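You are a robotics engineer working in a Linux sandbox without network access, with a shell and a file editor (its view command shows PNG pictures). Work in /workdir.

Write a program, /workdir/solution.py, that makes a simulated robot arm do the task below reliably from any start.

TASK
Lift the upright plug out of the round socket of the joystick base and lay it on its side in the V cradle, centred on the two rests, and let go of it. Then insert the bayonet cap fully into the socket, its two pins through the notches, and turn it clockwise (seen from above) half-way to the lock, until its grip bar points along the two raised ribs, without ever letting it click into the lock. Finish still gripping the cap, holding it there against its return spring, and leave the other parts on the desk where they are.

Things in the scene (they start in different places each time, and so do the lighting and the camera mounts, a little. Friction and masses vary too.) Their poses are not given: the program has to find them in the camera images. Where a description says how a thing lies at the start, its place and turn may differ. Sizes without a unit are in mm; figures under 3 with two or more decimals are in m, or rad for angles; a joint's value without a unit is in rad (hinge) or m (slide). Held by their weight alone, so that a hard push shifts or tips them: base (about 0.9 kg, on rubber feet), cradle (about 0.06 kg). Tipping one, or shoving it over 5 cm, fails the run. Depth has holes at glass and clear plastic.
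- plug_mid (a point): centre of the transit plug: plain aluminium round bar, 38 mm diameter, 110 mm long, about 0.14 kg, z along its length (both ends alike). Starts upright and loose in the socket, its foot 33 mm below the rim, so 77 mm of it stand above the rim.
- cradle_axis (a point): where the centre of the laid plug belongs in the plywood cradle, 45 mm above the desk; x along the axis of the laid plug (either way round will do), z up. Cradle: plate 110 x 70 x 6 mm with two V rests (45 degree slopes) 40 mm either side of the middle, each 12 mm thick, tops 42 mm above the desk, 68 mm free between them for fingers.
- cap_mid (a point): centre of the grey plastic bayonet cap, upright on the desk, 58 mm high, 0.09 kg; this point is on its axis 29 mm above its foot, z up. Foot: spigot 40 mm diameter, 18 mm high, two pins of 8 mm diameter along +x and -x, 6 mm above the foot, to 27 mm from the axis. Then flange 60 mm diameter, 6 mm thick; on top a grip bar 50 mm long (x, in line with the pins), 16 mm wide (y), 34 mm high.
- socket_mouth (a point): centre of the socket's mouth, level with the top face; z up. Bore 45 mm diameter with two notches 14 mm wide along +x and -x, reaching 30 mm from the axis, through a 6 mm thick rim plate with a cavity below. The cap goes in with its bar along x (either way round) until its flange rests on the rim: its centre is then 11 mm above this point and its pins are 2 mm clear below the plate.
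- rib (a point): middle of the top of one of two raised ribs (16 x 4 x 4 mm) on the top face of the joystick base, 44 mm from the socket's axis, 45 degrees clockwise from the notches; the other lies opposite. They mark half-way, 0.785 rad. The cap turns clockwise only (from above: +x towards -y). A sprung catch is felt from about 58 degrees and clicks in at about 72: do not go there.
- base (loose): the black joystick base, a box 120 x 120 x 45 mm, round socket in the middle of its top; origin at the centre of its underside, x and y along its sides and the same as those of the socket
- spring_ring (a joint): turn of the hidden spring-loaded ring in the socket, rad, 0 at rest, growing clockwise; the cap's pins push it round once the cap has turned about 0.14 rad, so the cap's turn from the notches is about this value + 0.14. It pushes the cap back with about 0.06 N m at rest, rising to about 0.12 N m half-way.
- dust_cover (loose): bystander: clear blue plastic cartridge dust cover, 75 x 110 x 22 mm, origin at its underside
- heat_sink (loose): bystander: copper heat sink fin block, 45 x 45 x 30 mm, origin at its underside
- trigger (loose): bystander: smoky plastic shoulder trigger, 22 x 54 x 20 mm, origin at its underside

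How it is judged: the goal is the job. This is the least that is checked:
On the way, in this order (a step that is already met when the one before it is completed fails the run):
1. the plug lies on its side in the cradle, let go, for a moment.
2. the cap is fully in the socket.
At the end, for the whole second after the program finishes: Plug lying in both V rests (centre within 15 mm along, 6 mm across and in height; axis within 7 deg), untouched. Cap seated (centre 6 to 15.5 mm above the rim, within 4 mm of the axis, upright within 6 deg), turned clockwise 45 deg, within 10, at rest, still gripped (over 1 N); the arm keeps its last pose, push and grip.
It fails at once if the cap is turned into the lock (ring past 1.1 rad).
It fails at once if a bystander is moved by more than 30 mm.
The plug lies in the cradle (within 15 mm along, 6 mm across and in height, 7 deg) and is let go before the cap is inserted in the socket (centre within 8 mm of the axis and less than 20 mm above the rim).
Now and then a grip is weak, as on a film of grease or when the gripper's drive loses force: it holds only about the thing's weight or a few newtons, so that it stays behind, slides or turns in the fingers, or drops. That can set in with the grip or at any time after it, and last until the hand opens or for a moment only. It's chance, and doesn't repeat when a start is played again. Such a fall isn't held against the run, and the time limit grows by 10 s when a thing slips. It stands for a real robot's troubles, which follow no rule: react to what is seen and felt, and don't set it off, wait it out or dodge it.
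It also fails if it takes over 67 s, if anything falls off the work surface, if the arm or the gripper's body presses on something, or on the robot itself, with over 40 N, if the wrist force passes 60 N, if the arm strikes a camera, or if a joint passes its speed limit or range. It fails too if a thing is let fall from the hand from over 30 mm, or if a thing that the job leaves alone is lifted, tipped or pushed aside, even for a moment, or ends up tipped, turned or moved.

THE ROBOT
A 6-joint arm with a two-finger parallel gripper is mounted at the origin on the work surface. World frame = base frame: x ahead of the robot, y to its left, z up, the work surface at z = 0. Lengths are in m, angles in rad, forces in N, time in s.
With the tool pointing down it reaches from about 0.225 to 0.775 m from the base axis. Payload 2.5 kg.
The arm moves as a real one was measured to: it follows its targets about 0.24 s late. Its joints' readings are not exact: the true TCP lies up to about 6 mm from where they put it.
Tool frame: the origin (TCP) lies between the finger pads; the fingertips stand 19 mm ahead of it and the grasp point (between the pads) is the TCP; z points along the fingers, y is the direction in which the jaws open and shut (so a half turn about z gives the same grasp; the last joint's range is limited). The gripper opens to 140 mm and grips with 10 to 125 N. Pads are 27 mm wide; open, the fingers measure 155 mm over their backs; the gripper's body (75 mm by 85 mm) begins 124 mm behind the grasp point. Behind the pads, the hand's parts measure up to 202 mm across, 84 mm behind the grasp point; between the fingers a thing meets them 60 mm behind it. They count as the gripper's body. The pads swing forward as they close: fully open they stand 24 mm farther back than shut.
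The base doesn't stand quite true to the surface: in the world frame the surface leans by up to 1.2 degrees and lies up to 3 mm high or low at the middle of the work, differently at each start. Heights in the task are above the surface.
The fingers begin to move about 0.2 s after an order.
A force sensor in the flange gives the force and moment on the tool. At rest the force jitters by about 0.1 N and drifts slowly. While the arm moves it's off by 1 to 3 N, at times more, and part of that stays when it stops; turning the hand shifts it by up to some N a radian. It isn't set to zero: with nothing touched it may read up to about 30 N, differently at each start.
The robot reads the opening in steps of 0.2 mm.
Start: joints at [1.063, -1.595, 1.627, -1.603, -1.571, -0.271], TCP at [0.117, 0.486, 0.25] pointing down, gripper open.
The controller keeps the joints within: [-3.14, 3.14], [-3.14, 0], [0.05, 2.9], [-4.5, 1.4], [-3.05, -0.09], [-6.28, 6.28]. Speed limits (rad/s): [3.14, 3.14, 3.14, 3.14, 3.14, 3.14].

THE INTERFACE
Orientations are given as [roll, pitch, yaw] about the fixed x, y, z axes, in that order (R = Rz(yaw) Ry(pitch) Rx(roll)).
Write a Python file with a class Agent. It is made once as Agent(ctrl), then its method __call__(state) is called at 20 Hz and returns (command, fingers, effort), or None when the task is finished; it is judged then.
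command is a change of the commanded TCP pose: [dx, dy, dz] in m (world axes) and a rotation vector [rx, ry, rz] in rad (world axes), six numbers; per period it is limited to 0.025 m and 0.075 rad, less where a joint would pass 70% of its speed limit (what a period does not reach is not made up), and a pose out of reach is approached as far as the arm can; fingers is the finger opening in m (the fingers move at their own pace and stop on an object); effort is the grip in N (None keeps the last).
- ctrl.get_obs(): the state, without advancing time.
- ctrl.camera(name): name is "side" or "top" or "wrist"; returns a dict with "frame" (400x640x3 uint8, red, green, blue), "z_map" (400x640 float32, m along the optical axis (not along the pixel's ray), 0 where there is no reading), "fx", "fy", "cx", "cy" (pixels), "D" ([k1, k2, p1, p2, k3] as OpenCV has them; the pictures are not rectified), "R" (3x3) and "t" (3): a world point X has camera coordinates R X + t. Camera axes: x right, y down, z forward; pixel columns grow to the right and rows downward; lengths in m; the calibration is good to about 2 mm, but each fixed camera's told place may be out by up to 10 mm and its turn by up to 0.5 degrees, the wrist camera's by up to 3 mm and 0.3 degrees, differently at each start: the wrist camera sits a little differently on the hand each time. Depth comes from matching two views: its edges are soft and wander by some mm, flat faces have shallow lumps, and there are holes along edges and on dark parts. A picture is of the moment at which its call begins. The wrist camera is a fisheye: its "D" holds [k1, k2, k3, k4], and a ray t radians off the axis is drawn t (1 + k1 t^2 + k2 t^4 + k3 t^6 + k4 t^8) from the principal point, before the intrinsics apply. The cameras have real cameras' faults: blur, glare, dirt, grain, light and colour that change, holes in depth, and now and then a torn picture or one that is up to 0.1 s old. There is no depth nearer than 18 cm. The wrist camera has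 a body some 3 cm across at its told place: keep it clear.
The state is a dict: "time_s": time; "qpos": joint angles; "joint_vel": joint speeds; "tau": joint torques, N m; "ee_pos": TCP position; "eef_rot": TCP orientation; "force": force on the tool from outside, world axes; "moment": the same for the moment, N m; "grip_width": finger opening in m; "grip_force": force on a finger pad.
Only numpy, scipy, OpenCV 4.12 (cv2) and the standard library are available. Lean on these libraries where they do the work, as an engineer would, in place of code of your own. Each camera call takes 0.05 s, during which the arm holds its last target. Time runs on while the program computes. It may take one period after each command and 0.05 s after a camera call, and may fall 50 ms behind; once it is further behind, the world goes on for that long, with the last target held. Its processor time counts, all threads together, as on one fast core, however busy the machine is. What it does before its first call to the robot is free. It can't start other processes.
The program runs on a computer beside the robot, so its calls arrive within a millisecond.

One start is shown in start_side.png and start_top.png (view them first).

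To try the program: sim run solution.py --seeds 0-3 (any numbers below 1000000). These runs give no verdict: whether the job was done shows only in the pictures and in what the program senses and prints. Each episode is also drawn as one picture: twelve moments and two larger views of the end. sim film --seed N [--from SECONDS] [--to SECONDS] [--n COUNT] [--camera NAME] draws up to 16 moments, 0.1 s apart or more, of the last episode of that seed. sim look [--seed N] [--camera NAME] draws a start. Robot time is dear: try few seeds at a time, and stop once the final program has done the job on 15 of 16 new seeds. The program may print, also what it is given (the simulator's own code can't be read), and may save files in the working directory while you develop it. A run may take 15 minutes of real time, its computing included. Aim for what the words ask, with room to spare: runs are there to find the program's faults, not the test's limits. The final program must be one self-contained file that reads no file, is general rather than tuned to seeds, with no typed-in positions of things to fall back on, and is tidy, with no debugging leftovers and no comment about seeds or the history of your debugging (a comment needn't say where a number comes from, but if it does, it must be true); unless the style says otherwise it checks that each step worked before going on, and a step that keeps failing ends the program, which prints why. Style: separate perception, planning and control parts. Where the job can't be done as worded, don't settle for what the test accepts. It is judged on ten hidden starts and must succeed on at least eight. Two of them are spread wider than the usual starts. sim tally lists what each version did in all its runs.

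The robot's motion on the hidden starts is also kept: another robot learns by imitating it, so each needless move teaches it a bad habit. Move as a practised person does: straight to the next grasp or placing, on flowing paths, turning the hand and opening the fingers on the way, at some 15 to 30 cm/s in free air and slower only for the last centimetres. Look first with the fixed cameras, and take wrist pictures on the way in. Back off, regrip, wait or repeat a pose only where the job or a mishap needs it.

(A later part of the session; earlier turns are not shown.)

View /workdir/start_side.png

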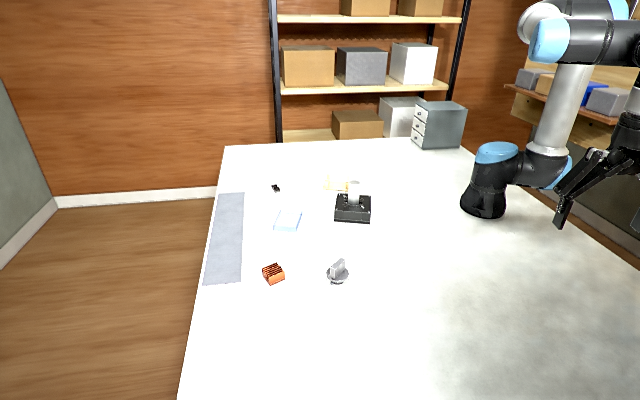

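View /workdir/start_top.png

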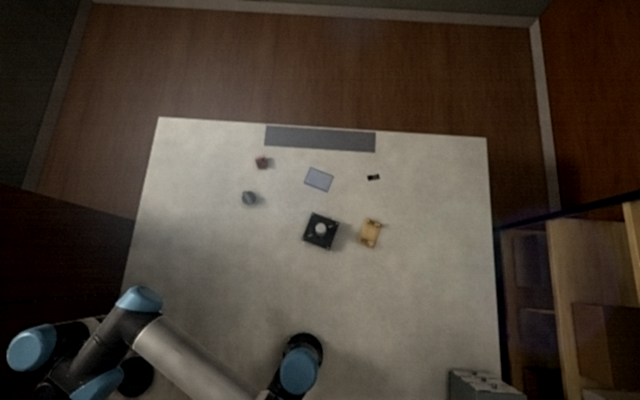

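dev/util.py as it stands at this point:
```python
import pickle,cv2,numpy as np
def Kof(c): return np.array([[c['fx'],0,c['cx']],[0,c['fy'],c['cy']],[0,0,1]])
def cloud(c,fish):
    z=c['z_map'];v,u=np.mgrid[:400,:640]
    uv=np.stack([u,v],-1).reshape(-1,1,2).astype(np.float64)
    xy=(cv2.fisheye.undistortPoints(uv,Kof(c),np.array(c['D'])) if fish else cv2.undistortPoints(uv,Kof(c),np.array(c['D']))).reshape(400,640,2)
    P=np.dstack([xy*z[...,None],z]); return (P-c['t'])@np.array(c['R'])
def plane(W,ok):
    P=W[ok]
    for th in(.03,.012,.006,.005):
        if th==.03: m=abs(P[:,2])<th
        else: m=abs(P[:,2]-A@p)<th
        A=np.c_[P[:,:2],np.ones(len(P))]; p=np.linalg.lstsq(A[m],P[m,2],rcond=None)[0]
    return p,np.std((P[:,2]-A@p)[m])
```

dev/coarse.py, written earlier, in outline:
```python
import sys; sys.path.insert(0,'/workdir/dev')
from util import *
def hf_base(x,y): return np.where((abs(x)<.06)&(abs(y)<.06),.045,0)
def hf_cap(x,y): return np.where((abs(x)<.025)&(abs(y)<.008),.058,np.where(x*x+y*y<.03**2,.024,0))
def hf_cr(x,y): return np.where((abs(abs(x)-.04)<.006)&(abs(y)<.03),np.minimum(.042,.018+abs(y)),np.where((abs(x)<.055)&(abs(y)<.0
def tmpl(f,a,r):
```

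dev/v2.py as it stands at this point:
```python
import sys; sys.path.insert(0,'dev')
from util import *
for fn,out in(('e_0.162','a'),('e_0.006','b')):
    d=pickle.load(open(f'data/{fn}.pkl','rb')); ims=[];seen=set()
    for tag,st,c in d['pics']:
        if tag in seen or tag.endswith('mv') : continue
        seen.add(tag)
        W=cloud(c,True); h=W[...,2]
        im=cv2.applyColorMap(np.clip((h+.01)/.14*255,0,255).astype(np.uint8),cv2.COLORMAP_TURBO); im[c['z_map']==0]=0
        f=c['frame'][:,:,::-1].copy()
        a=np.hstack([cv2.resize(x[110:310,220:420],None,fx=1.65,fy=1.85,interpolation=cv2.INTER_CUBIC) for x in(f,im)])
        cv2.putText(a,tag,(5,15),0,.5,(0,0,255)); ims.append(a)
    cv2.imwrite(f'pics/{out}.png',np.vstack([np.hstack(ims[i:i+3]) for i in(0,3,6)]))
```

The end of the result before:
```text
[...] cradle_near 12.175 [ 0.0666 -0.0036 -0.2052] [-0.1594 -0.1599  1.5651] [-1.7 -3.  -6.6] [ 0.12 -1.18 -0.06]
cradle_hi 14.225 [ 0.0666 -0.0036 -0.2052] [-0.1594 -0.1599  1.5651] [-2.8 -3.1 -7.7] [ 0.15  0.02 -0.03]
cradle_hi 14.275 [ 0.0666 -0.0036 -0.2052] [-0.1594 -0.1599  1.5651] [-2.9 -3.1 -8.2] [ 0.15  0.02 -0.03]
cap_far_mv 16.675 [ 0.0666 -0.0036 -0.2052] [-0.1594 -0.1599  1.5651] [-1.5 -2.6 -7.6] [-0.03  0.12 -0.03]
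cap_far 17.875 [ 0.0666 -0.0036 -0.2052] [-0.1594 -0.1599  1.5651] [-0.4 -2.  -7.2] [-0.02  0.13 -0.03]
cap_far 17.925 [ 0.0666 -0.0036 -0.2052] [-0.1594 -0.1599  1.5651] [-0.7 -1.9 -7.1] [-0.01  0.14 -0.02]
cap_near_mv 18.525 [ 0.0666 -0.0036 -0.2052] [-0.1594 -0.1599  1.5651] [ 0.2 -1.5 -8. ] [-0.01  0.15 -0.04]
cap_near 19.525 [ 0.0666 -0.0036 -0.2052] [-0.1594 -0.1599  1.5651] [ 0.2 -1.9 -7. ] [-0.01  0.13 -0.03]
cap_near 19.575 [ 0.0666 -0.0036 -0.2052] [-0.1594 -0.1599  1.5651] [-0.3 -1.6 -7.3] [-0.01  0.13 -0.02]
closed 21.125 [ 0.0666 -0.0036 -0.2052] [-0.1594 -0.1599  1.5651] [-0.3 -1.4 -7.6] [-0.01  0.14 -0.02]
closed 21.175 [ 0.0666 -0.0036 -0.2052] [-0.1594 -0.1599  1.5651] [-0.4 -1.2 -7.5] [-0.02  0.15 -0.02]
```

```bash
cd /workdir; cat > dev/a2.py <<'E'
import sys; sys.path.insert(0,'dev')
from util import *
np.set_printoptions(precision=0,suppress=True,linewidth=250)
d=pickle.load(open('data/e_0.006.pkl','rb')); ims=[]
P={}
for tag,st,c in d['pics']: P.setdefault(tag,[]).append(c)
for tag,(u0,v0) in(('cap_near',(285,180)),('base_hi',(285,170)),('plug_near',(295,175))):
    r=[cv2.resize(P[tag][0]['frame'][v0:v0+72,u0:u0+80,::-1],None,fx=8,fy=8,interpolation=0)]
    for c in P[tag]:
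        W=cloud(c,True); h=W[...,2]
        im=cv2.applyColorMap(np.clip((h+.01)/(.07 if tag!='plug_near' else .14)*255,0,255).astype(np.uint8),cv2.COLORMAP_TURBO); im[c['z_map']==0]=0
        r.append(cv2.resize(im[v0:v0+72,u0:u0+80],None,fx=8,fy=8,interpolation=0))
    ims.append(np.hstack(r))
    if tag=='cap_near':
        print(np.where(c['z_map']>0,h*1000,-99)[204:212,297:342]); print(c['frame'][208,297:342,1])
        print(np.where(c['z_map']>0,h*1000,-99)[190:236,316:322].T)
cv2.imwrite('pics/a.png',np.vstack(ims))
E
python3 dev/a2.py
```

View /workdir/pics/a.png

```text
[[  1.  -1.  -2. -99.  21.  25.  23.  21.  25.  25.  25.  24.  25. -99. -99. -99.  58.  58.  57.  59.  58.  59.  59.  58.  58.  58. -99.  33.  25.  25.  24.  24.  25.  23.  24.  25.  23.  14.   2.  -0.   2.  -0.  -0.   2.   1.]
 [  1.   1.   2. -99.  26.  23.  23.  25.  26.  25.  24.  25.  24. -99. -99. -99.  58.  59.  59.  58.  57.  58.  58.  57.  58.  57.  54.  34.  24.  24.  24.  24.  24.  23.  22.  25.  25.  22.   8.   1.   1.   0.  -0.   1.   2.]
 [  1.  -1. -99. -99.  24.  24.  24.  25.  26.  25.  25.  23.  24. -99. -99. -99.  59.  59.  57.  58.  58.  56.  57.  58.  60.  59.  57.  33.  27.  25.  25.  23.  24.  24.  24.  24.  25.  23.  21.   5.   1.   2.   0.   0.   3.]
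 [  1.   2. -99.  24.  23.  25.  23.  25.  24.  24.  24.  24.  25. -99. -99. -99. -99.  58.  59.  57.  57.  58.  58.  59.  58.  57.  56.  31.  25.  24.  23.  24.  25.  25.  26.  26.  25.  26.  21.   3.   0.   1.   1.   1.   2.]
 [ -1.   5. -99.  24.  23.  23.  25.  24.  24.  25.  24.  24.  24. -99. -99. -99.  59.  58.  57.  59.  58.  58. -99.  58.  58.  58.  54.  28.  24.  24.  24.  24.  23.  23.  25.  25.  24.  25.  23.   5.   0.   0.   1.  -1.  -0.]
 [  7.   9. -99.  27.  24.  24.  24.  23.  24.  22.  25.  23. -99. -99. -99.  57.  57.  59.  59.  57.  59.  58.  57.  59.  59.  57.  52.  27.  24.  24.  23.  22.  24.  23.  25.  25.  23.  24.  26.  18.   2.   1.   1.   0.  -1.]
 [-99. -99. -99. -99. -99.  24.  25.  26.  25.  24.  25.  23. -99. -99. -99. -99.  58.  58.  57.  59.  58.  58.  58.  57.  58.  56.  50.  29.  24.  26.  23.  24.  23.  24.  25.  24.  23.  24.  23.  23.   4. -99. -99. -99. -99.]
 [ 88.  87.  84. -99. -99.  24.  26.  24.  24.  24.  24.  25. -99. -99. -99.  57.  59.  59.  58.  58.  58.  59.  59.  59.  59.  57.  51.  26.  23.  24.  24.  23.  23.  24.  26.  23.  25.  25.  24.  23. -99. -99. -99. -99. -99.]]
[118 125 131  39  59  64  76  64  67  63  53  64  63  68  48  62  72  72  84  67  66  72  67  60  73  75  53  19  42  48  59  57  66  54  70  72  60  67  57  84 140 124 141 138 149]
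[[  1.   1.  -0.   2.   2. -99.  24.  24.  26.  37.  48.  56.  59.  59.  59.  58.  58.  57.  59.  57.  59.  58.  58.  59.  58.  59.  58.  58.  58.  57.  57.  58.  59.  58.  58.  57.  57.  56.  57.  58.  57. -99. -99.  -0.   0.  -1.]
 [ -1.   0.  -1.   1.   2.  17.  23.  25.  24.  35.  46.  54.  58.  58.  58.  57.  58.  57.  58.  59.  58.  58.  58.  56.  59.  58.  58.  58.  57.  59.  59.  58.  58.  58.  59.  58.  56.  58.  58.  57.  55. -99.   6.   1.   1.  -1.]
 [ -1.   1.  -0.  -0.   2.  15.  23.  26.  25.  34.  46.  55.  56.  59.  59.  58.  56.  58.  58.  58.  58.  59.  58.  58.  58.  58.  59.  58.  56.  57.  59.  58.  58.  58.  58.  58.  57.  58.  57.  57.  59.  52.  17.   2.   0.  -0.]
 [  0.   0.  -0.   1.   2.  15.  24.  24.  25.  33.  44.  52.  59.  58.  59.  58.  57.  58. -99.  57.  58.  59.  57.  58.  57.  58.  58.  58.  58.  56.  58.  58.  57.  58.  57.  59.  57.  57.  57.  57.  58.  55.  31.   3.   1.   1.]
 [ -0.  -0.   0.   1.   2.   6.  23.  25.  25.  32.  43.  52.  57.  58.  58.  57.  58.  59.  58.  59.  57.  59.  58.  60.  58.  58.  57.  57.  58.  59.  57.  57.  58.  57.  59.  58.  59.  58.  58.  57.  58. -99.  29.   1.   1.  -1.]
 [ -0.  -1.   0.  -0.   2.   8.  23.  23.  24.  32.  44.  51.  58.  58.  58.  58.  60.  58.  58.  59.  58.  59.  57.  58.  58.  57.  58.  58.  58.  58.  57.  57.  59.  57.  58.  58.  58.  58.  59.  59.  58. -99.  18.  -1.  -0.  -0.]]
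```

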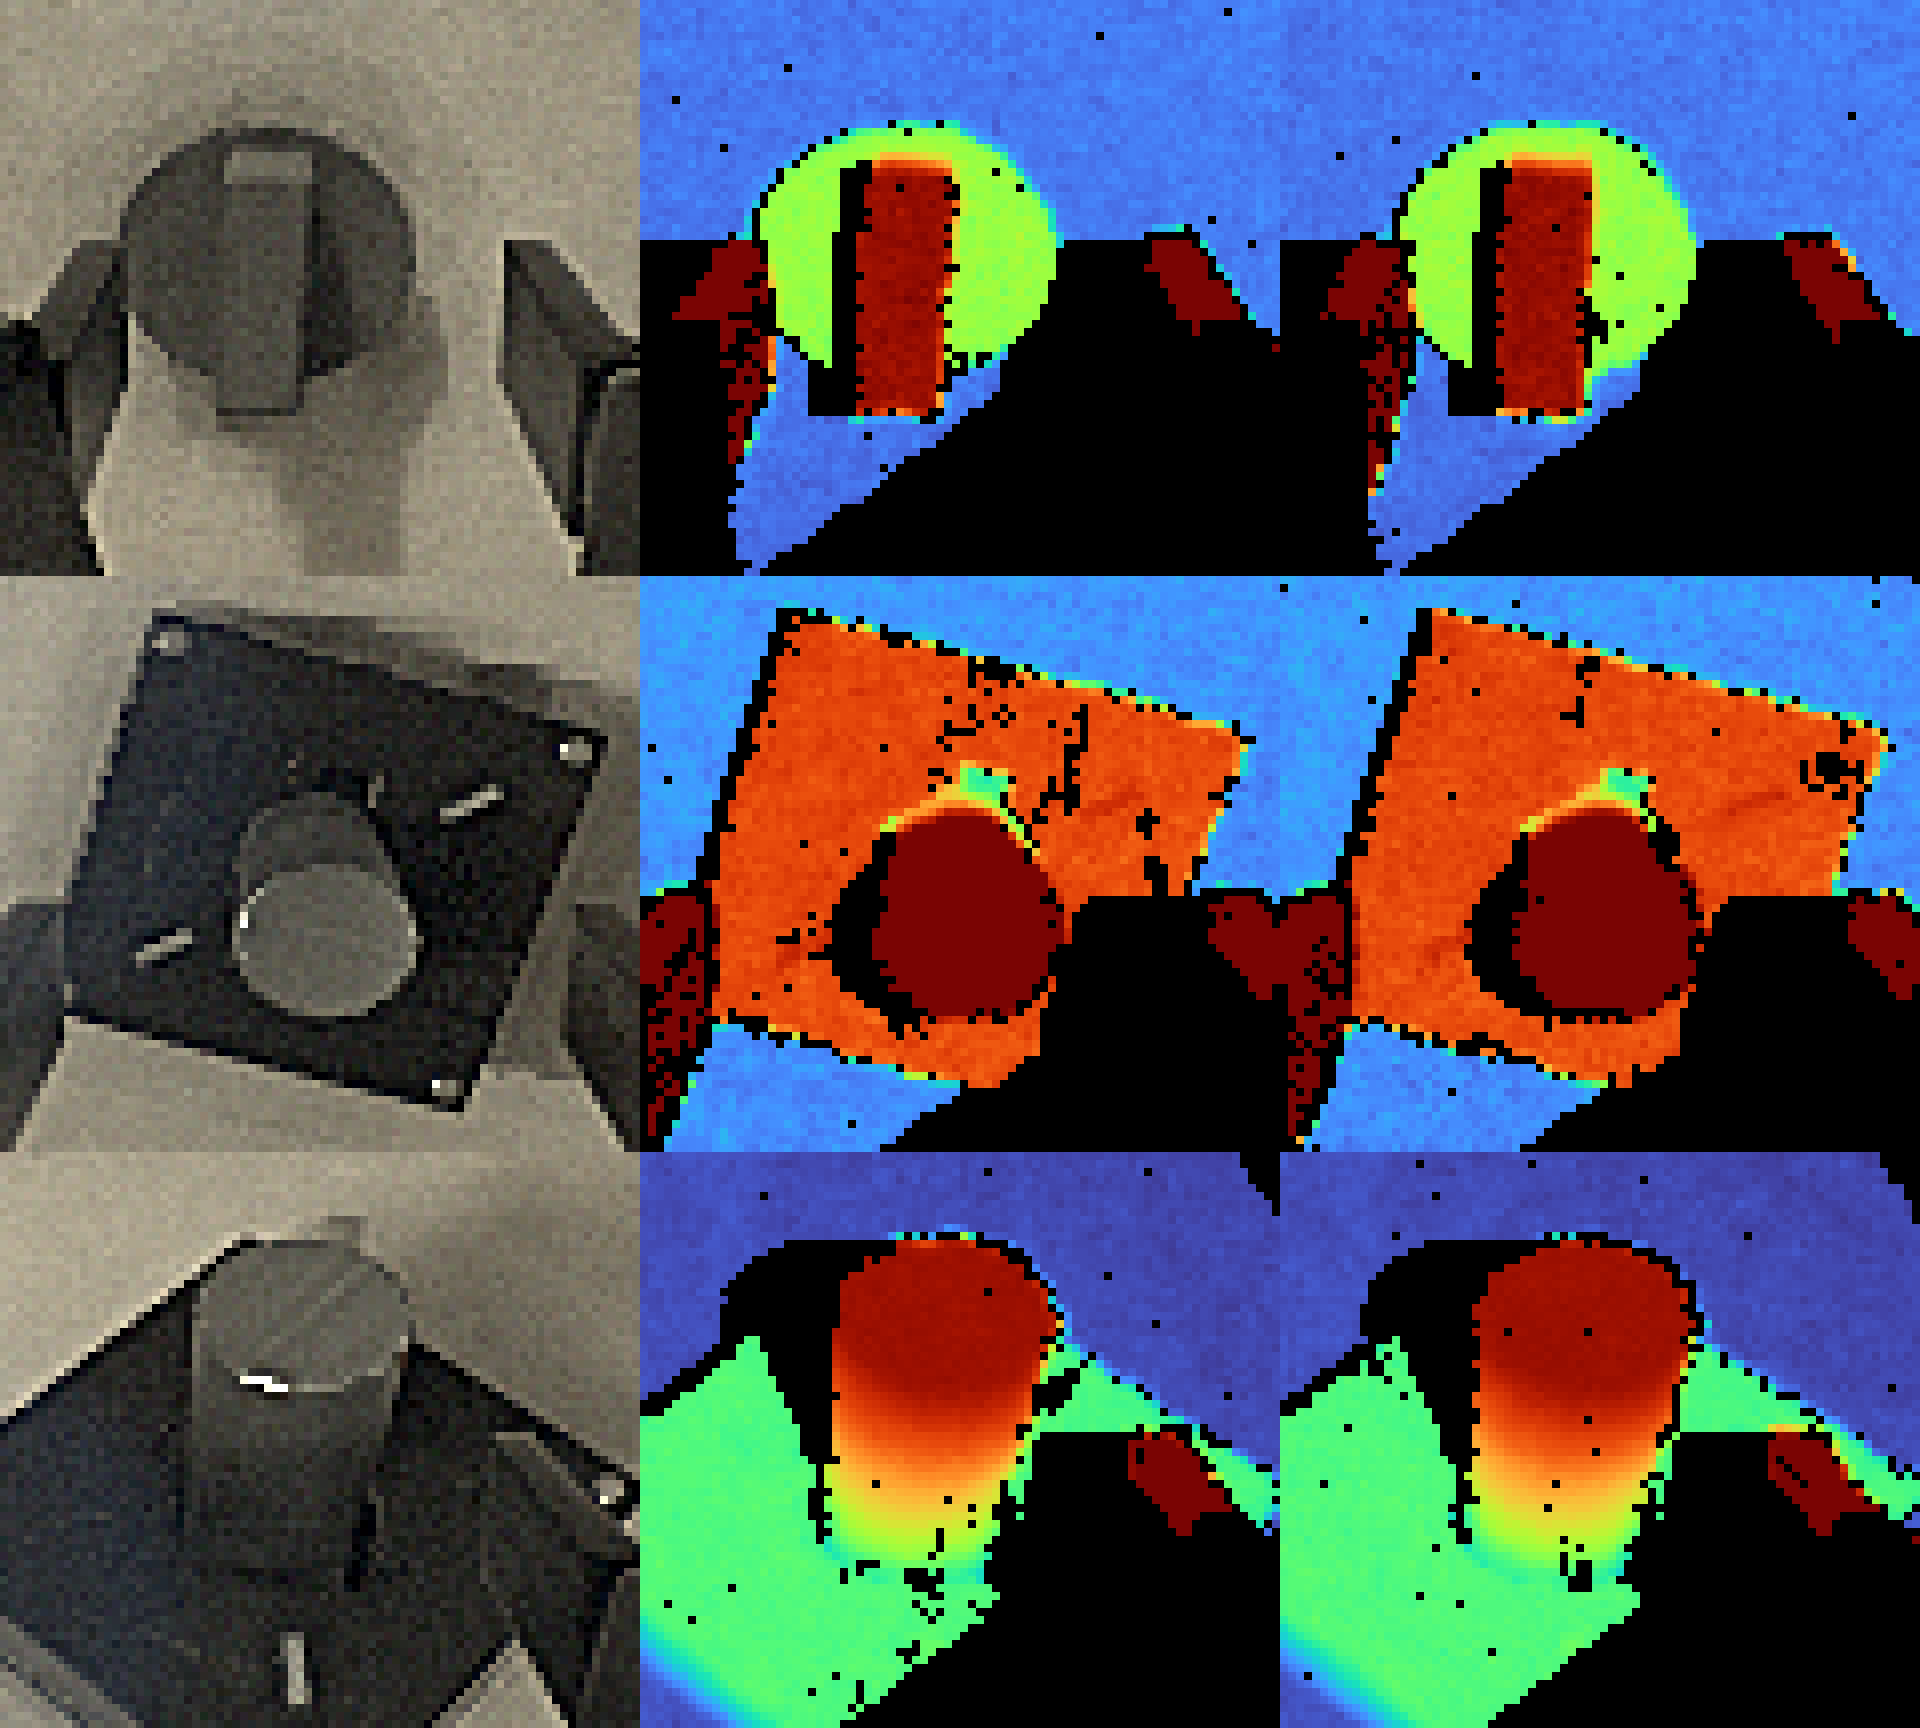

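```bash
cd /workdir; cat > dev/p0_head.py <<'E'
"""Lay the transit plug in its cradle, then insert the bayonet cap and hold it half-way to the lock.

Perception fits the known solids to depth pictures, planning chooses hand poses that the arm
reaches comfortably, control blends smooth strokes into commands, and the job ties them together.
Poses are 4 x 4 matrices; lengths are in m, angles in rad.
"""
from collections import deque, namedtuple
from itertools import product

import cv2
import numpy as np
from scipy.optimize import least_squares
from scipy.spatial.transform import Rotation

cv2.setNumThreads(1)

PERIOD = 0.05
UP = np.array([0.0, 0.0, 1.0])

PLUG_RADIUS, PLUG_HALF = 0.019, 0.055
PLUG_IN_SOCKET = 0.067          # heights of the plug's centre above the desk
PLUG_IN_CRADLE = 0.045
BASE_HALF, RIM = 0.060, 0.045
CAP_MID, BAR_WIDTH = 0.029, 0.016
CAP_SEATED = RIM + 0.011        # height of the seated cap's centre
SPIGOT = 0.018
HALF_WAY = np.pi / 4
FINGERTIP, PAD_HALF = 0.019, 0.0135


class Mishap(Exception):
    """A step did not work; it may be tried again."""


class GiveUp(Exception):
    """The job cannot go on."""


# ---------------------------------------------------------------------------------- geometry

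def pose(position=(0, 0, 0), rotvec=(0, 0, 0)):
    T = np.eye(4)
    T[:3, :3] = cv2.Rodrigues(np.asarray(rotvec, float))[0]
    T[:3, 3] = position
    return T


def yawed(angle):
    return pose(rotvec=UP * angle)


def shifted(T, offset):
    """T moved by an offset given in world axes."""
    return pose(offset) @ T


def inverse(T):
    return np.linalg.inv(T)


def local(T, points):
    return (points - T[:3, 3]) @ T[:3, :3]


def unit(v):
    return v / np.linalg.norm(v)


def turn_between(A, B):
    """Rotation vector, in world axes, that takes A's orientation to B's."""
    return Rotation.from_matrix(B[:3, :3] @ A[:3, :3].T).as_rotvec()


def angle_between(a, b):
    return np.arctan2(np.linalg.norm(np.cross(a, b)), a @ b)


def gap(A, B):
    return np.linalg.norm(A[:3, 3] - B[:3, 3])


def frame(position, z, x):
    """The pose with the given z axis whose x axis is nearest to the given one."""
    z = unit(z)
    y = unit(np.cross(z, x))
    T = pose(position)
    T[:3, :3] = np.column_stack([np.cross(y, z), y, z])
    return T


def median_pose(poses):
    last = poses[-1]
    offsets = [np.r_[P[:3, 3] - last[:3, 3], turn_between(last, P)] for P in poses]
    offset = np.median(offsets, axis=0)
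    return moved(last, offset[:3], offset[3:])


def moved(T, offset, rotvec):
    """T shifted, and turned about its own origin, both in world axes."""
    M = pose(rotvec=rotvec) @ T
    M[:3, 3] = T[:3, 3] + offset
    return M


E
cat > dev/p1_perc.py <<'E'
# -------------------------------------------------------------------------------- perception
# Each solid is a signed distance function of points in its own frame.

def _outside(*excess):
    return (np.sqrt(sum(np.maximum(e, 0) ** 2 for e in excess))
            + np.minimum(np.maximum.reduce(excess), 0))


def base_solid(p):
    x, y, z = p.T
    return _outside(abs(x) - BASE_HALF, abs(y) - BASE_HALF, z - RIM)


def plug_solid(p):
    x, y, z = p.T
    return _outside(np.sqrt(x * x + y * y) - PLUG_RADIUS, abs(z) - PLUG_HALF)


def cap_solid(p):
    x, y, z = p.T
    r = np.sqrt(x * x + y * y)
    spigot = _outside(r - 0.020, abs(z + 0.018) - 0.011)
    flange = _outside(r - 0.030, abs(z + 0.008) - 0.003)
    bar = _outside(abs(x) - 0.025, abs(y) - BAR_WIDTH / 2, abs(z - 0.009) - 0.020)
    return np.minimum.reduce([spigot, flange, bar])


def cradle_solid(p):
    x, y, z = abs(p[:, 0]), abs(p[:, 1]), p[:, 2]
    plate = _outside(x - 0.055, y - 0.035, z - 0.006)
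    slab = abs(x - 0.040) - 0.006
    groove = PLUG_IN_CRADLE - PLUG_RADIUS * np.sqrt(2)
    along, across = (y + z - groove) / np.sqrt(2), (z - groove - y) / np.sqrt(2)
    slope = _outside(slab, along - 0.034, abs(across + 0.004) - 0.004)
    foot = _outside(slab, y - 0.022, z - groove)
    return np.minimum.reduce([plate, slope, foot])


Solid = namedtuple("Solid", "name distance reach")
BASE = Solid("base", base_solid, 0.097)
PLUG = Solid("plug", plug_solid, 0.059)
CAP = Solid("cap", cap_solid, 0.040)
CRADLE = Solid("cradle", cradle_solid, 0.070)

Fit = namedtuple("Fit", "pose support conflict")


def thinned(points, count):
    if len(points) <= count:
        return points
    return points[np.random.default_rng(0).choice(len(points), count, replace=False)]


class View:
    """One picture as coloured world points."""

    def __init__(self, points, colours, origin):
        self.points, self.colours, self.origin = points, colours, origin

    def where(self, keep):
        return View(self.points[keep], self.colours[keep], self.origin)

    def near(self, T, radius):
        offsets = self.points - T[:3, 3]
        return self.where(np.einsum("ij,ij->i", offsets, offsets) < radius ** 2)

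    def without(self, solid, T, margin=0.006):
        return self.where(solid.distance(local(T, self.points)) > margin)

    def without_hand(self, hand, opening):
        x, y, z = local(hand, self.points).T
        fingers = (abs(x) < PAD_HALF + 0.006) & (abs(y) > opening / 2 - 0.004)
        fingers &= (abs(y) < opening / 2 + 0.030 - z / 2) & (z < FINGERTIP + 0.006)
        return self.where(~fingers & (z > -0.055))

    def transformed(self, T):
        R, t = T[:3, :3], T[:3, 3]
        return View(self.points @ R.T + t, self.colours, R @ self.origin + t)


class Cameras:
    def __init__(self, ctrl):
        self.ctrl = ctrl
        self.rays = {}

    def view(self, name):
        return self.unproject(name, self.ctrl.camera(name))

    def unproject(self, name, shot):
        depth = shot["z_map"]
        if name not in self.rays:
            K = np.array([[shot["fx"], 0, shot["cx"]], [0, shot["fy"], shot["cy"]], [0, 0, 1]])
            pixels = np.indices(depth.shape, float)[::-1].reshape(2, -1).T.reshape(-1, 1, 2)
            lens = cv2.fisheye if name == "wrist" else cv2
            xy = lens.undistortPoints(pixels.copy(), K, np.array(shot["D"], float))[:, 0]
            self.rays[name] = np.column_stack([xy, np.ones(len(xy))])
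        depth = depth.ravel()
        seen = np.flatnonzero((depth > 0) & (depth < (0.7 if name == "wrist" else 1.7)))
        R, t = np.asarray(shot["R"]), np.asarray(shot["t"])
        points = (self.rays[name][seen] * depth[seen, None] - t) @ R
        return View(points, shot["frame"].reshape(-1, 3)[seen], -R.T @ t)


def fit_desk(points, guess):
    """The desk's frame, with its origin under the guess's, or None if too little of it is seen."""
    p = local(guess, thinned(points, 3000))
    terms = np.column_stack([p[:, :2], np.ones(len(p))])
    plane = np.zeros(3)
    for band in (0.025, 0.010, 0.005, 0.004):
        flat = abs(p[:, 2] - terms @ plane) < band
        if flat.sum() < 200:
            return None
        plane = np.linalg.lstsq(terms[flat], p[flat, 2], rcond=None)[0]
    return guess @ frame(UP * plane[2], np.r_[-plane[:2], 1], np.array([1.0, 0, 0]))


def grazing_points(solid, T, view, margin):
    """Where rays to the background pass closest to the solid: these places are empty."""
    p, eye = local(T, view.points), local(T, view.origin)
    length = np.linalg.norm(p - eye, axis=1)
    rays = (p - eye) / length[:, None]
    nearest = -rays @ eye
    passing = np.flatnonzero((eye @ eye - nearest ** 2 < solid.reach ** 2)
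                             & (solid.distance(p) > 2 * margin))
    passing = thinned(passing, 2500)
    rays, limit = rays[passing], length[passing] - 2 * margin
    travelled = np.minimum(nearest[passing] - solid.reach, limit)
    best, clearance = travelled.copy(), np.full(len(rays), np.inf)
    for _ in range(20):
        distance = solid.distance(eye + rays * travelled[:, None])
        closer = distance < clearance
        best[closer], clearance[closer] = travelled[closer], distance[closer]
        travelled = np.minimum(travelled + np.maximum(abs(distance), 0.003), limit)
    empty = (eye + rays * best[:, None])[clearance < margin]
    return empty @ T[:3, :3].T + T[:3, 3]


def fit_solid(solid, guess, surface, view, free, scales):
    """Fit a solid to surface points and to the view's empty space, from coarse to fine.

    free lists the motions allowed, in the guess's frame: 0 to 2 shift, 3 to 5 turn.
    """
    lever = np.array([1, 1, 1, 25, 25, 25])

    def displaced(T, step):
        motion = np.zeros(6)
        motion[list(free)] = step
        motion *= lever
        return T @ pose(motion[:3], motion[3:])

    T, empty, on = guess, np.empty((0, 3)), surface[:0]
    for scale in scales:
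        fine = scale == scales[-1]
        on = surface[solid.distance(local(T, surface)) < 4 * scale]
        if len(on) < 20:
            return Fit(guess, 0, 1.0)
        if view is not None and scale < 0.004:
            empty = thinned(grazing_points(solid, T, view, 2 * scale), 500)
        used = thinned(on, 1500 if fine else 400)
        points = np.vstack([used, empty])

        def residuals(step):
            distance = solid.distance(local(displaced(T, step), points))
            distance[len(used):] = np.minimum(distance[len(used):], 0)
            return np.r_[distance, 0.3 * step]

        step = least_squares(residuals, np.zeros(len(free)), loss="cauchy", f_scale=scale,
                             x_scale=scale, ftol=1e-3, max_nfev=8).x
        T = displaced(T, step)
    support = np.sum(abs(solid.distance(local(T, on))) < 2 * scales[-1])
    inside = np.sum(solid.distance(local(T, empty)) < -scales[-1])
    return Fit(T, int(support), inside / max(support, 1))


def fit_standing(solid, guess, view, height=0.0, floor=0.004, scales=(0.006, 0.003, 0.0015)):
    """Fit a solid that stands with its origin at a known height above the desk."""
    view = view.near(guess, 0.22)
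    desk = fit_desk(view.points, guess @ pose(-UP * height))
    if desk is None:
        return Fit(guess, 0, 1.0)
    start = desk @ pose(UP * height)
    view = view.near(start, solid.reach + 0.07)
    p = local(desk, view.points)
    if solid is BASE:
        outer = (np.hypot(p[:, 0], p[:, 1]) > 0.036) & (p[:, 2] < RIM + 0.012)
        view, p = view.where(outer), p[outer]
    free = (0, 1) if solid is PLUG else (0, 1, 5)
    return fit_solid(solid, start, view.points[p[:, 2] > floor], view, free, scales)


E
cat > dev/t1.py <<'E'
import sys,time,pickle
exec(open('dev/p0_head.py').read()+open('dev/p1_perc.py').read())
np.set_printoptions(precision=1,suppress=True,linewidth=200)
def H(st): 
    T=pose(st['ee_pos']); T[:3,:3]=Rotation.from_euler('xyz',st['eef_rot']).as_matrix(); return T
def show(T): return np.r_[T[:3,3]*1000,np.degrees([T[0,2],T[1,2],np.arctan2(T[1,0],T[0,0])])]
cams=Cameras(None); pts=[]
for fn in('e_0.162','e_0.006'):
    d=pickle.load(open(f'data/{fn}.pkl','rb')); o=d['o']
    G={k:pose([*o[k][:2],0],UP*o[k][2]) for k in('base','cap','cradle')}
    for n in('top','side'):
      for k,S,h in(('base',BASE,0),('cap',CAP,CAP_MID),('cradle',CRADLE,0)):
        f=fit_standing(S,G[k]@pose(UP*h),cams.unproject(n,d[n]),h,.008,(.008,.005,.003)); print(n,k,show(f.pose),f.support,round(f.conflict,2))
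    for tag,st,c in d['pics']:
        t=time.process_time(); v=cams.unproject('wrist',c).without_hand(H(st),st['grip_width']); t1=time.process_time()-t
        L=[('base',BASE,0,.004),('base',PLUG,.067,.052)] if tag[:4] in('plug','base') else [('cradle',CRADLE,0,.004)] if tag[:4]=='crad' else [('cap',CAP,CAP_MID,.004)]
        for k,S,h,fl in L:
            t=time.process_time(); f=fit_standing(S,G[k]@pose(UP*h),v,h,fl)
            print('%-13s %-6s'%(tag,S.name),show(f.pose),f.support,round(f.conflict,2),'ms %.0f %.0f'%(t1*1e3,(time.process_time()-t)*1e3))
            if S is CRADLE: pts.append(local(f.pose,v.near(f.pose,.08).points))
p=np.vstack(pts); im=np.zeros((600,1800,3),np.uint8)
for x,y,z in p:
    if abs(abs(x)-.04)<.008: cv2.circle(im,(int(400+y*8000),int(500-z*8000)),0,(255,255,255))
    if abs(y)<.03: cv2.circle(im,(int(1300+x*8000),int(500-z*8000)),0,(255,255,255))
g=np.indices((600,800)).reshape(2,-1).T; q=np.c_[np.full(len(g),.04),(g[:,1]-400)/8000,(500-g[:,0])/8000]
im[:,:800][(abs(cradle_solid(q))<.0001).reshape(600,800)]=(0,0,255)
cv2.imwrite('pics/a.png',im)
E
OMP_NUM_THREADS=1 OPENBLAS_NUM_THREADS=1 python3 dev/t1.py
```

View /workdir/pics/a.png

```text
top base [542.9 161.4  -3.7   1.1  -0.4  19.6] 649 0.0
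top cap [524.8 330.9  26.7   1.1  -0.2  33.3] 163 0.0
top cradle [ 509.3 -231.2   -5.2    0.8   -0.3   13.9] 213 0.0
side base [546.9 144.5  -2.2   1.4   0.   20.4] 1011 0.0
side cap [532.4 310.2  26.7   1.3   0.1  26.1] 358 0.0
side cradle [ 514.  -248.1   -0.6    1.2    0.4   11.6] 132 0.0
plug_far_mv   base   [550.7 152.1   2.4   0.8   0.   21.7] 1001 0.0 ms 31 14
plug_far_mv   plug   [551.1 152.   69.4   0.8   0.   18. ] 354 0.0 ms 31 13
plug_far_mv   base   [551.2 151.6   2.2   0.9   0.   21.4] 1165 0.0 ms 4 13
plug_far_mv   plug   [552.  151.   69.2   0.9  -0.   18. ] 392 0.0 ms 4 10
plug_far      base   [551.8 151.1   2.5   0.9  -0.1  22.1] 1163 0.0 ms 5 14
plug_far      plug   [553.  150.8  69.4   0.9  -0.   18. ] 481 0.0 ms 5 10
plug_far      base   [551.6 151.2   2.4   0.8  -0.1  21.5] 1079 0.0 ms 5 13
plug_far      plug   [552.4 150.5  69.4   0.8  -0.   18. ] 414 0.0 ms 5 10
plug_near_mv  base   [551.8 151.    2.5   0.9   0.   22. ] 1110 0.0 ms 4 12
plug_near_mv  plug   [552.6 150.3  69.5   0.9  -0.   18. ] 506 0.0 ms 4 10
plug_near     base   [550.8 151.3   2.8   0.9  -0.   21.2] 1233 0.0 ms 4 14
plug_near     plug   [552.  150.4  69.8   0.8  -0.   18. ] 696 0.0 ms 4 11
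plug_near     base   [551.1 151.7   2.9   0.9  -0.   20.6] 1320 0.0 ms 4 11
plug_near     plug   [551.9 150.3  69.8   0.9   0.   18. ] 777 0.0 ms 4 10
base_hi       base   [550.4 149.3   3.2   0.6   0.2  23. ] 1614 0.0 ms 5 16
base_hi       plug   [548.1 149.2  70.3   0.6   0.2  18. ] 370 0.0 ms 5 10
base_hi       base   [548.6 148.4   3.3   0.6   0.2  22. ] 1638 0.0 ms 5 15
base_hi       plug   [548.1 148.9  70.3   0.6   0.2  18. ] 395 0.0 ms 5 11
cradle_far    cradle [ 516.8 -244.1    5.2    0.8    0.1   12.7] 1947 0.0 ms 4 20
cradle_far    cradle [ 516.8 -244.1    5.3    0.8    0.1   12.6] 1929 0.0 ms 4 22
cradle_near   cradle [ 517.1 -244.3    5.4    0.8    0.1   12.9] 2589 0.0 ms 3 22
cradle_near   cradle [ 517.1 -244.1    5.4    0.8    0.1   12.8] 2603 0.0 ms 3 22
cradle_hi     cradle [ 516.2 -245.3    4.3    0.9    0.5   13. ] 1186 0.0 ms 5 16
cradle_hi     cradle [ 516.3 -245.     4.3    0.9    0.5   12.7] 1203 0.0 ms 5 16
cap_far_mv    cap    [528.  316.3  32.1   0.6   0.2  28.2] 540 0.0 ms 5 15
cap_far       cap    [529.  315.5  32.7   0.6   0.2  25.9] 532 0.0 ms 4 17
cap_far       cap    [529.2 315.6  32.7   0.6   0.1  25.9] 515 0.0 ms 4 18
cap_near_mv   cap    [529.3 315.7  32.6   0.6   0.2  28.5] 533 0.0 ms 4 15
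cap_near      cap    [529.7 315.5  32.8   0.6   0.1  27.3] 719 0.0 ms 5 17
cap_near      cap    [529.6 315.7  32.8   0.6   0.1  27. ] 740 0.0 ms 4 15
closed        cap    [528.9 316.1  32.6   0.6   0.1  24.7] 445 0.0 ms 4 14
closed        cap    [528.8 315.3  32.7   0.6   0.2  28. ] 441 0.0 ms 4 18
top base [510.1   5.7   6.3  -0.2  -0.7  71. ] 634 0.0
top cap [ 564.1 -230.    32.3   -0.4   -1.    71.6] 170 0.0
top cradle [459.4 307.1  10.7  -0.4  -1.   -0. ] 211 0.0
side base [514.5   8.5  -9.1  -0.7  -1.   71. ] 668 0.0
side cap [ 563.4 -226.1   16.5   -0.4   -0.9   83.9] 122 0.0
side cradle [460.8 309.9  -4.1  -0.7  -1.    0.8] 357 0.0
plug_far_mv   base   [501.4   5.1   3.7  -0.5  -0.7  71.3] 1137 0.0 ms 4 13
plug_far_mv   plug   [501.8   4.9  70.7  -0.5  -0.7  72. ] 336 0.01 ms 4 9
plug_far_mv   base   [501.5   5.9   2.5  -0.4  -0.7  71.9] 1374 0.0 ms 3 12
plug_far_mv   plug   [501.3   4.8  69.4  -0.4  -0.7  72. ] 470 0.0 ms 3 10
plug_far      base   [503.9   5.    2.3  -0.4  -0.7  72.3] 1082 0.0 ms 3 13
plug_far      plug   [501.5   5.1  69.3  -0.4  -0.7  72. ] 516 0.0 ms 3 10
plug_far      base   [502.1   5.6   2.5  -0.4  -0.8  72.2] 1095 0.0 ms 3 12
plug_far      plug   [501.1   5.   69.4  -0.4  -0.8  72. ] 499 0.0 ms 3 10
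plug_near_mv  base   [502.    5.3   2.2  -0.4  -0.7  71.9] 1057 0.0 ms 3 11
plug_near_mv  plug   [501.1   4.8  69.2  -0.4  -0.7  72. ] 566 0.0 ms 3 9
plug_near     base   [501.7   5.4   2.2  -0.4  -0.6  71.7] 945 0.0 ms 3 12
plug_near     plug   [500.9   5.   69.2  -0.4  -0.6  72. ] 876 0.0 ms 3 9
plug_near     base   [501.    5.4   2.2  -0.4  -0.6  72.6] 981 0.0 ms 3 10
plug_near     plug   [500.7   5.1  69.2  -0.4  -0.7  72. ] 862 0.0 ms 3 9
base_hi       base   [499.6   0.8   2.9  -0.5  -0.3  72. ] 1312 0.0 ms 4 14
base_hi       plug   [499.2   1.   70.   -0.5  -0.4  72. ] 439 0.01 ms 4 11
base_hi       base   [499.3   0.1   2.9  -0.5  -0.4  72.6] 1361 0.0 ms 4 13
base_hi       plug   [499.5   1.3  70.   -0.5  -0.4  72. ] 435 0.0 ms 4 11
cradle_far    cradle [449.2 304.6   7.6  -0.6  -0.9   2.9] 1812 0.0 ms 4 20
cradle_far    cradle [449.3 304.6   7.6  -0.6  -0.9   3. ] 1782 0.0 ms 3 20
cradle_near   cradle [449.3 304.7   7.4  -0.6  -0.9   2.9] 2313 0.0 ms 3 21
cradle_near   cradle [449.3 304.7   7.4  -0.6  -0.9   2.9] 2327 0.0 ms 3 21
cradle_hi     cradle [449.2 303.8   7.2  -0.6  -0.6   3.3] 1210 0.0 ms 4 16
cradle_hi     cradle [449.3 303.8   7.3  -0.6  -0.7   3.1] 1191 0.0 ms 4 16
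cap_far_mv    cap    [ 563.7 -230.1   29.9   -0.6   -0.3   72. ] 0 1.0 ms 4 2
cap_far       cap    [ 556.1 -234.    29.2   -0.5   -0.3   68.8] 552 0.0 ms 4 15
cap_far       cap    [ 555.9 -233.9   29.3   -0.5   -0.3   68.4] 552 0.0 ms 4 15
cap_near_mv   cap    [ 555.7 -233.6   29.1   -0.5   -0.3   65.7] 579 0.0 ms 5 16
cap_near      cap    [ 555.6 -233.5   29.1   -0.5   -0.2   66.2] 863 0.0 ms 5 17
cap_near      cap    [ 555.2 -233.1   29.1   -0.5   -0.3   67.2] 860 0.0 ms 5 17
closed        cap    [ 555.6 -234.3   29.2   -0.5   -0.2   69.3] 400 0.0 ms 5 15
closed        cap    [ 556.  -233.9   29.3   -0.5   -0.3   68.6] 415 0.0 ms 5 15
```

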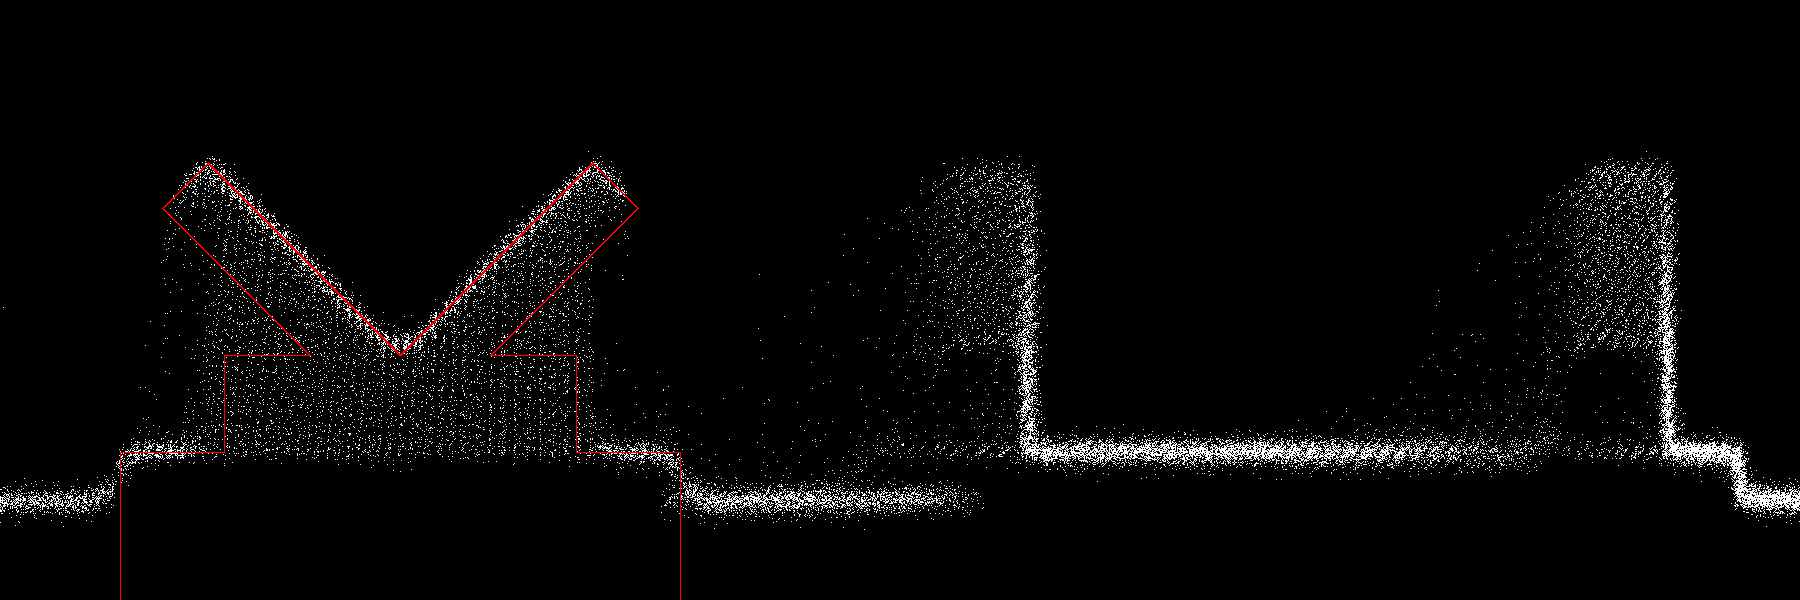

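```bash
cd /workdir; python3 - <<'E'
s=open('dev/p1_perc.py').read()
s=s.replace("""        used = thinned(on, 1500 if fine else 400)
""","""        here = solid.distance(local(T, on))
        nudges = 2 * scale * np.vstack([np.eye(len(free)), -np.eye(len(free))])
        sensitivity = np.max([abs(solid.distance(local(displaced(T, nudge), on)) - here)
                              for nudge in nudges], axis=0)
        used = thinned(on[sensitivity > 0.2 * scale], 1200 if fine else 400)
""").replace("x_scale=scale, ftol=1e-3, max_nfev=8)","x_scale=scale, ftol=1e-5, xtol=1e-2, gtol=None, max_nfev=10)")
s=s.replace("""        outer = (np.hypot(p[:, 0], p[:, 1]) > 0.036) & (p[:, 2] < RIM + 0.012)
""","""        outer = (np.hypot(p[:, 0], p[:, 1]) > 0.036) & (p[:, 2] < RIM + 0.012)
""").replace("2 * scale), 500)","2 * scale), 600)").replace("passing = thinned(passing, 2500)","passing = thinned(passing, 4000)")
s=s.replace("foot = _outside(slab, y - 0.022, z - groove)","foot = _outside(slab, y - 0.024, z - groove)")
open('dev/p1_perc.py','w').write(s)
E
OMP_NUM_THREADS=1 OPENBLAS_NUM_THREADS=1 python3 dev/t1.py | grep -v ' plug  '
```

```text
top base [542.8 161.4  -3.7   1.1  -0.4  19.6] 647 0.0
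top cap [524.9 331.   26.7   1.1  -0.2  33.6] 163 0.0
top cradle [ 509.3 -231.2   -5.2    0.8   -0.3   13.6] 220 0.0
side base [546.9 144.5  -2.2   1.4   0.   20.4] 1011 0.0
side cap [532.4 310.2  26.7   1.3   0.1  26.1] 358 0.0
side cradle [ 514.1 -249.1   -0.6    1.2    0.4    9.6] 135 0.0
plug_far_mv   base   [550.7 152.1   2.4   0.8   0.   21.7] 1001 0.0 ms 26 13
plug_far_mv   base   [551.2 151.6   2.2   0.9   0.   21.4] 1165 0.0 ms 4 13
plug_far      base   [551.9 151.1   2.5   0.9  -0.1  22.1] 1163 0.0 ms 4 13
plug_far      base   [551.6 151.2   2.4   0.8  -0.1  21.6] 1079 0.0 ms 4 12
plug_near_mv  base   [551.8 151.    2.5   0.9   0.   22. ] 1110 0.0 ms 4 12
plug_near     base   [550.8 151.3   2.8   0.9  -0.   21.2] 1233 0.0 ms 4 12
plug_near     base   [551.1 151.7   2.9   0.9  -0.   20.6] 1320 0.0 ms 4 12
base_hi       base   [551.3 149.7   3.2   0.6   0.2  21.9] 1617 0.0 ms 5 15
base_hi       base   [549.6 148.2   3.3   0.6   0.2  22.6] 1644 0.0 ms 4 16
cradle_far    cradle [ 516.8 -244.1    5.2    0.8    0.1   12.6] 1949 0.0 ms 4 21
cradle_far    cradle [ 516.8 -244.1    5.3    0.8    0.1   12.6] 1934 0.0 ms 4 21
cradle_near   cradle [ 517.1 -244.3    5.4    0.8    0.1   12.9] 2598 0.0 ms 3 23
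cradle_near   cradle [ 517.1 -244.1    5.4    0.8    0.1   12.9] 2611 0.0 ms 3 23
cradle_hi     cradle [ 516.2 -245.2    4.3    0.9    0.5   13. ] 1189 0.0 ms 4 17
cradle_hi     cradle [ 516.3 -245.     4.3    0.9    0.5   12.7] 1205 0.0 ms 5 21
cap_far_mv    cap    [527.9 316.3  32.1   0.6   0.2  27.9] 540 0.0 ms 6 28
cap_far       cap    [529.  315.5  32.7   0.6   0.2  25.9] 532 0.0 ms 6 24
cap_far       cap    [529.2 315.6  32.7   0.6   0.1  25.9] 515 0.0 ms 4 19
cap_near_mv   cap    [529.2 315.8  32.6   0.6   0.2  29.2] 533 0.0 ms 4 18
cap_near      cap    [529.7 315.5  32.8   0.6   0.1  27.3] 719 0.0 ms 5 19
cap_near      cap    [529.6 315.7  32.8   0.6   0.1  27. ] 740 0.0 ms 5 19
closed        cap    [528.9 316.   32.6   0.6   0.1  24.8] 445 0.0 ms 5 20
closed        cap    [528.8 315.4  32.7   0.6   0.2  27.5] 440 0.0 ms 5 20
top base [510.1   5.7   6.3  -0.2  -0.7  71.2] 633 0.0
top cap [ 564.1 -230.    32.3   -0.4   -1.    71.6] 170 0.0
top cradle [459.4 306.7  10.7  -0.4  -1.   -0.8] 214 0.0
side base [514.6   8.4  -9.1  -0.7  -1.   71. ] 669 0.0
side cap [ 563.5 -226.    16.5   -0.4   -0.9   83.9] 122 0.0
side cradle [460.9 308.8  -4.1  -0.7  -1.    0.9] 362 0.0
plug_far_mv   base   [501.4   5.1   3.7  -0.5  -0.7  71.3] 1137 0.0 ms 4 12
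plug_far_mv   base   [501.5   5.9   2.5  -0.4  -0.7  71.9] 1374 0.0 ms 3 14
plug_far      base   [503.7   5.1   2.3  -0.4  -0.7  72.3] 1082 0.0 ms 3 11
plug_far      base   [502.1   5.6   2.5  -0.4  -0.8  72.3] 1095 0.0 ms 3 13
plug_near_mv  base   [502.    5.2   2.2  -0.4  -0.7  71.9] 1057 0.0 ms 3 12
plug_near     base   [501.9   5.4   2.2  -0.4  -0.6  71.8] 945 0.0 ms 3 13
plug_near     base   [501.    5.4   2.2  -0.4  -0.6  72.6] 981 0.0 ms 3 13
base_hi       base   [499.6   0.7   2.9  -0.5  -0.3  72. ] 1312 0.0 ms 5 15
base_hi       base   [499.4   0.3   3.   -0.5  -0.4  72.6] 1361 0.0 ms 4 15
cradle_far    cradle [449.2 304.6   7.6  -0.6  -0.9   2.9] 1818 0.0 ms 3 21
cradle_far    cradle [449.3 304.6   7.6  -0.6  -0.9   3. ] 1783 0.0 ms 5 26
cradle_near   cradle [449.2 304.6   7.4  -0.6  -0.9   3. ] 2320 0.0 ms 3 27
cradle_near   cradle [449.2 304.7   7.4  -0.6  -0.9   2.9] 2334 0.0 ms 3 27
cradle_hi     cradle [449.2 303.7   7.2  -0.6  -0.6   3.2] 1214 0.0 ms 5 26
cradle_hi     cradle [449.3 303.8   7.3  -0.6  -0.7   3.1] 1195 0.0 ms 5 19
cap_far_mv    cap    [ 563.7 -230.1   29.9   -0.6   -0.3   72. ] 0 1.0 ms 5 3
cap_far       cap    [ 556.1 -234.    29.2   -0.5   -0.3   68.6] 552 0.0 ms 5 17
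cap_far       cap    [ 555.8 -233.9   29.3   -0.5   -0.3   68.5] 552 0.0 ms 5 20
cap_near_mv   cap    [ 555.7 -233.6   29.1   -0.5   -0.3   65.9] 579 0.0 ms 5 21
cap_near      cap    [ 555.6 -233.5   29.1   -0.5   -0.2   66.1] 863 0.0 ms 5 21
cap_near      cap    [ 555.2 -233.1   29.1   -0.5   -0.3   67.2] 860 0.0 ms 5 19
closed        cap    [ 555.6 -234.3   29.2   -0.5   -0.2   69.2] 400 0.0 ms 5 23
closed        cap    [ 556.  -233.9   29.3   -0.5   -0.3   68.6] 415 0.0 ms 5 22
```

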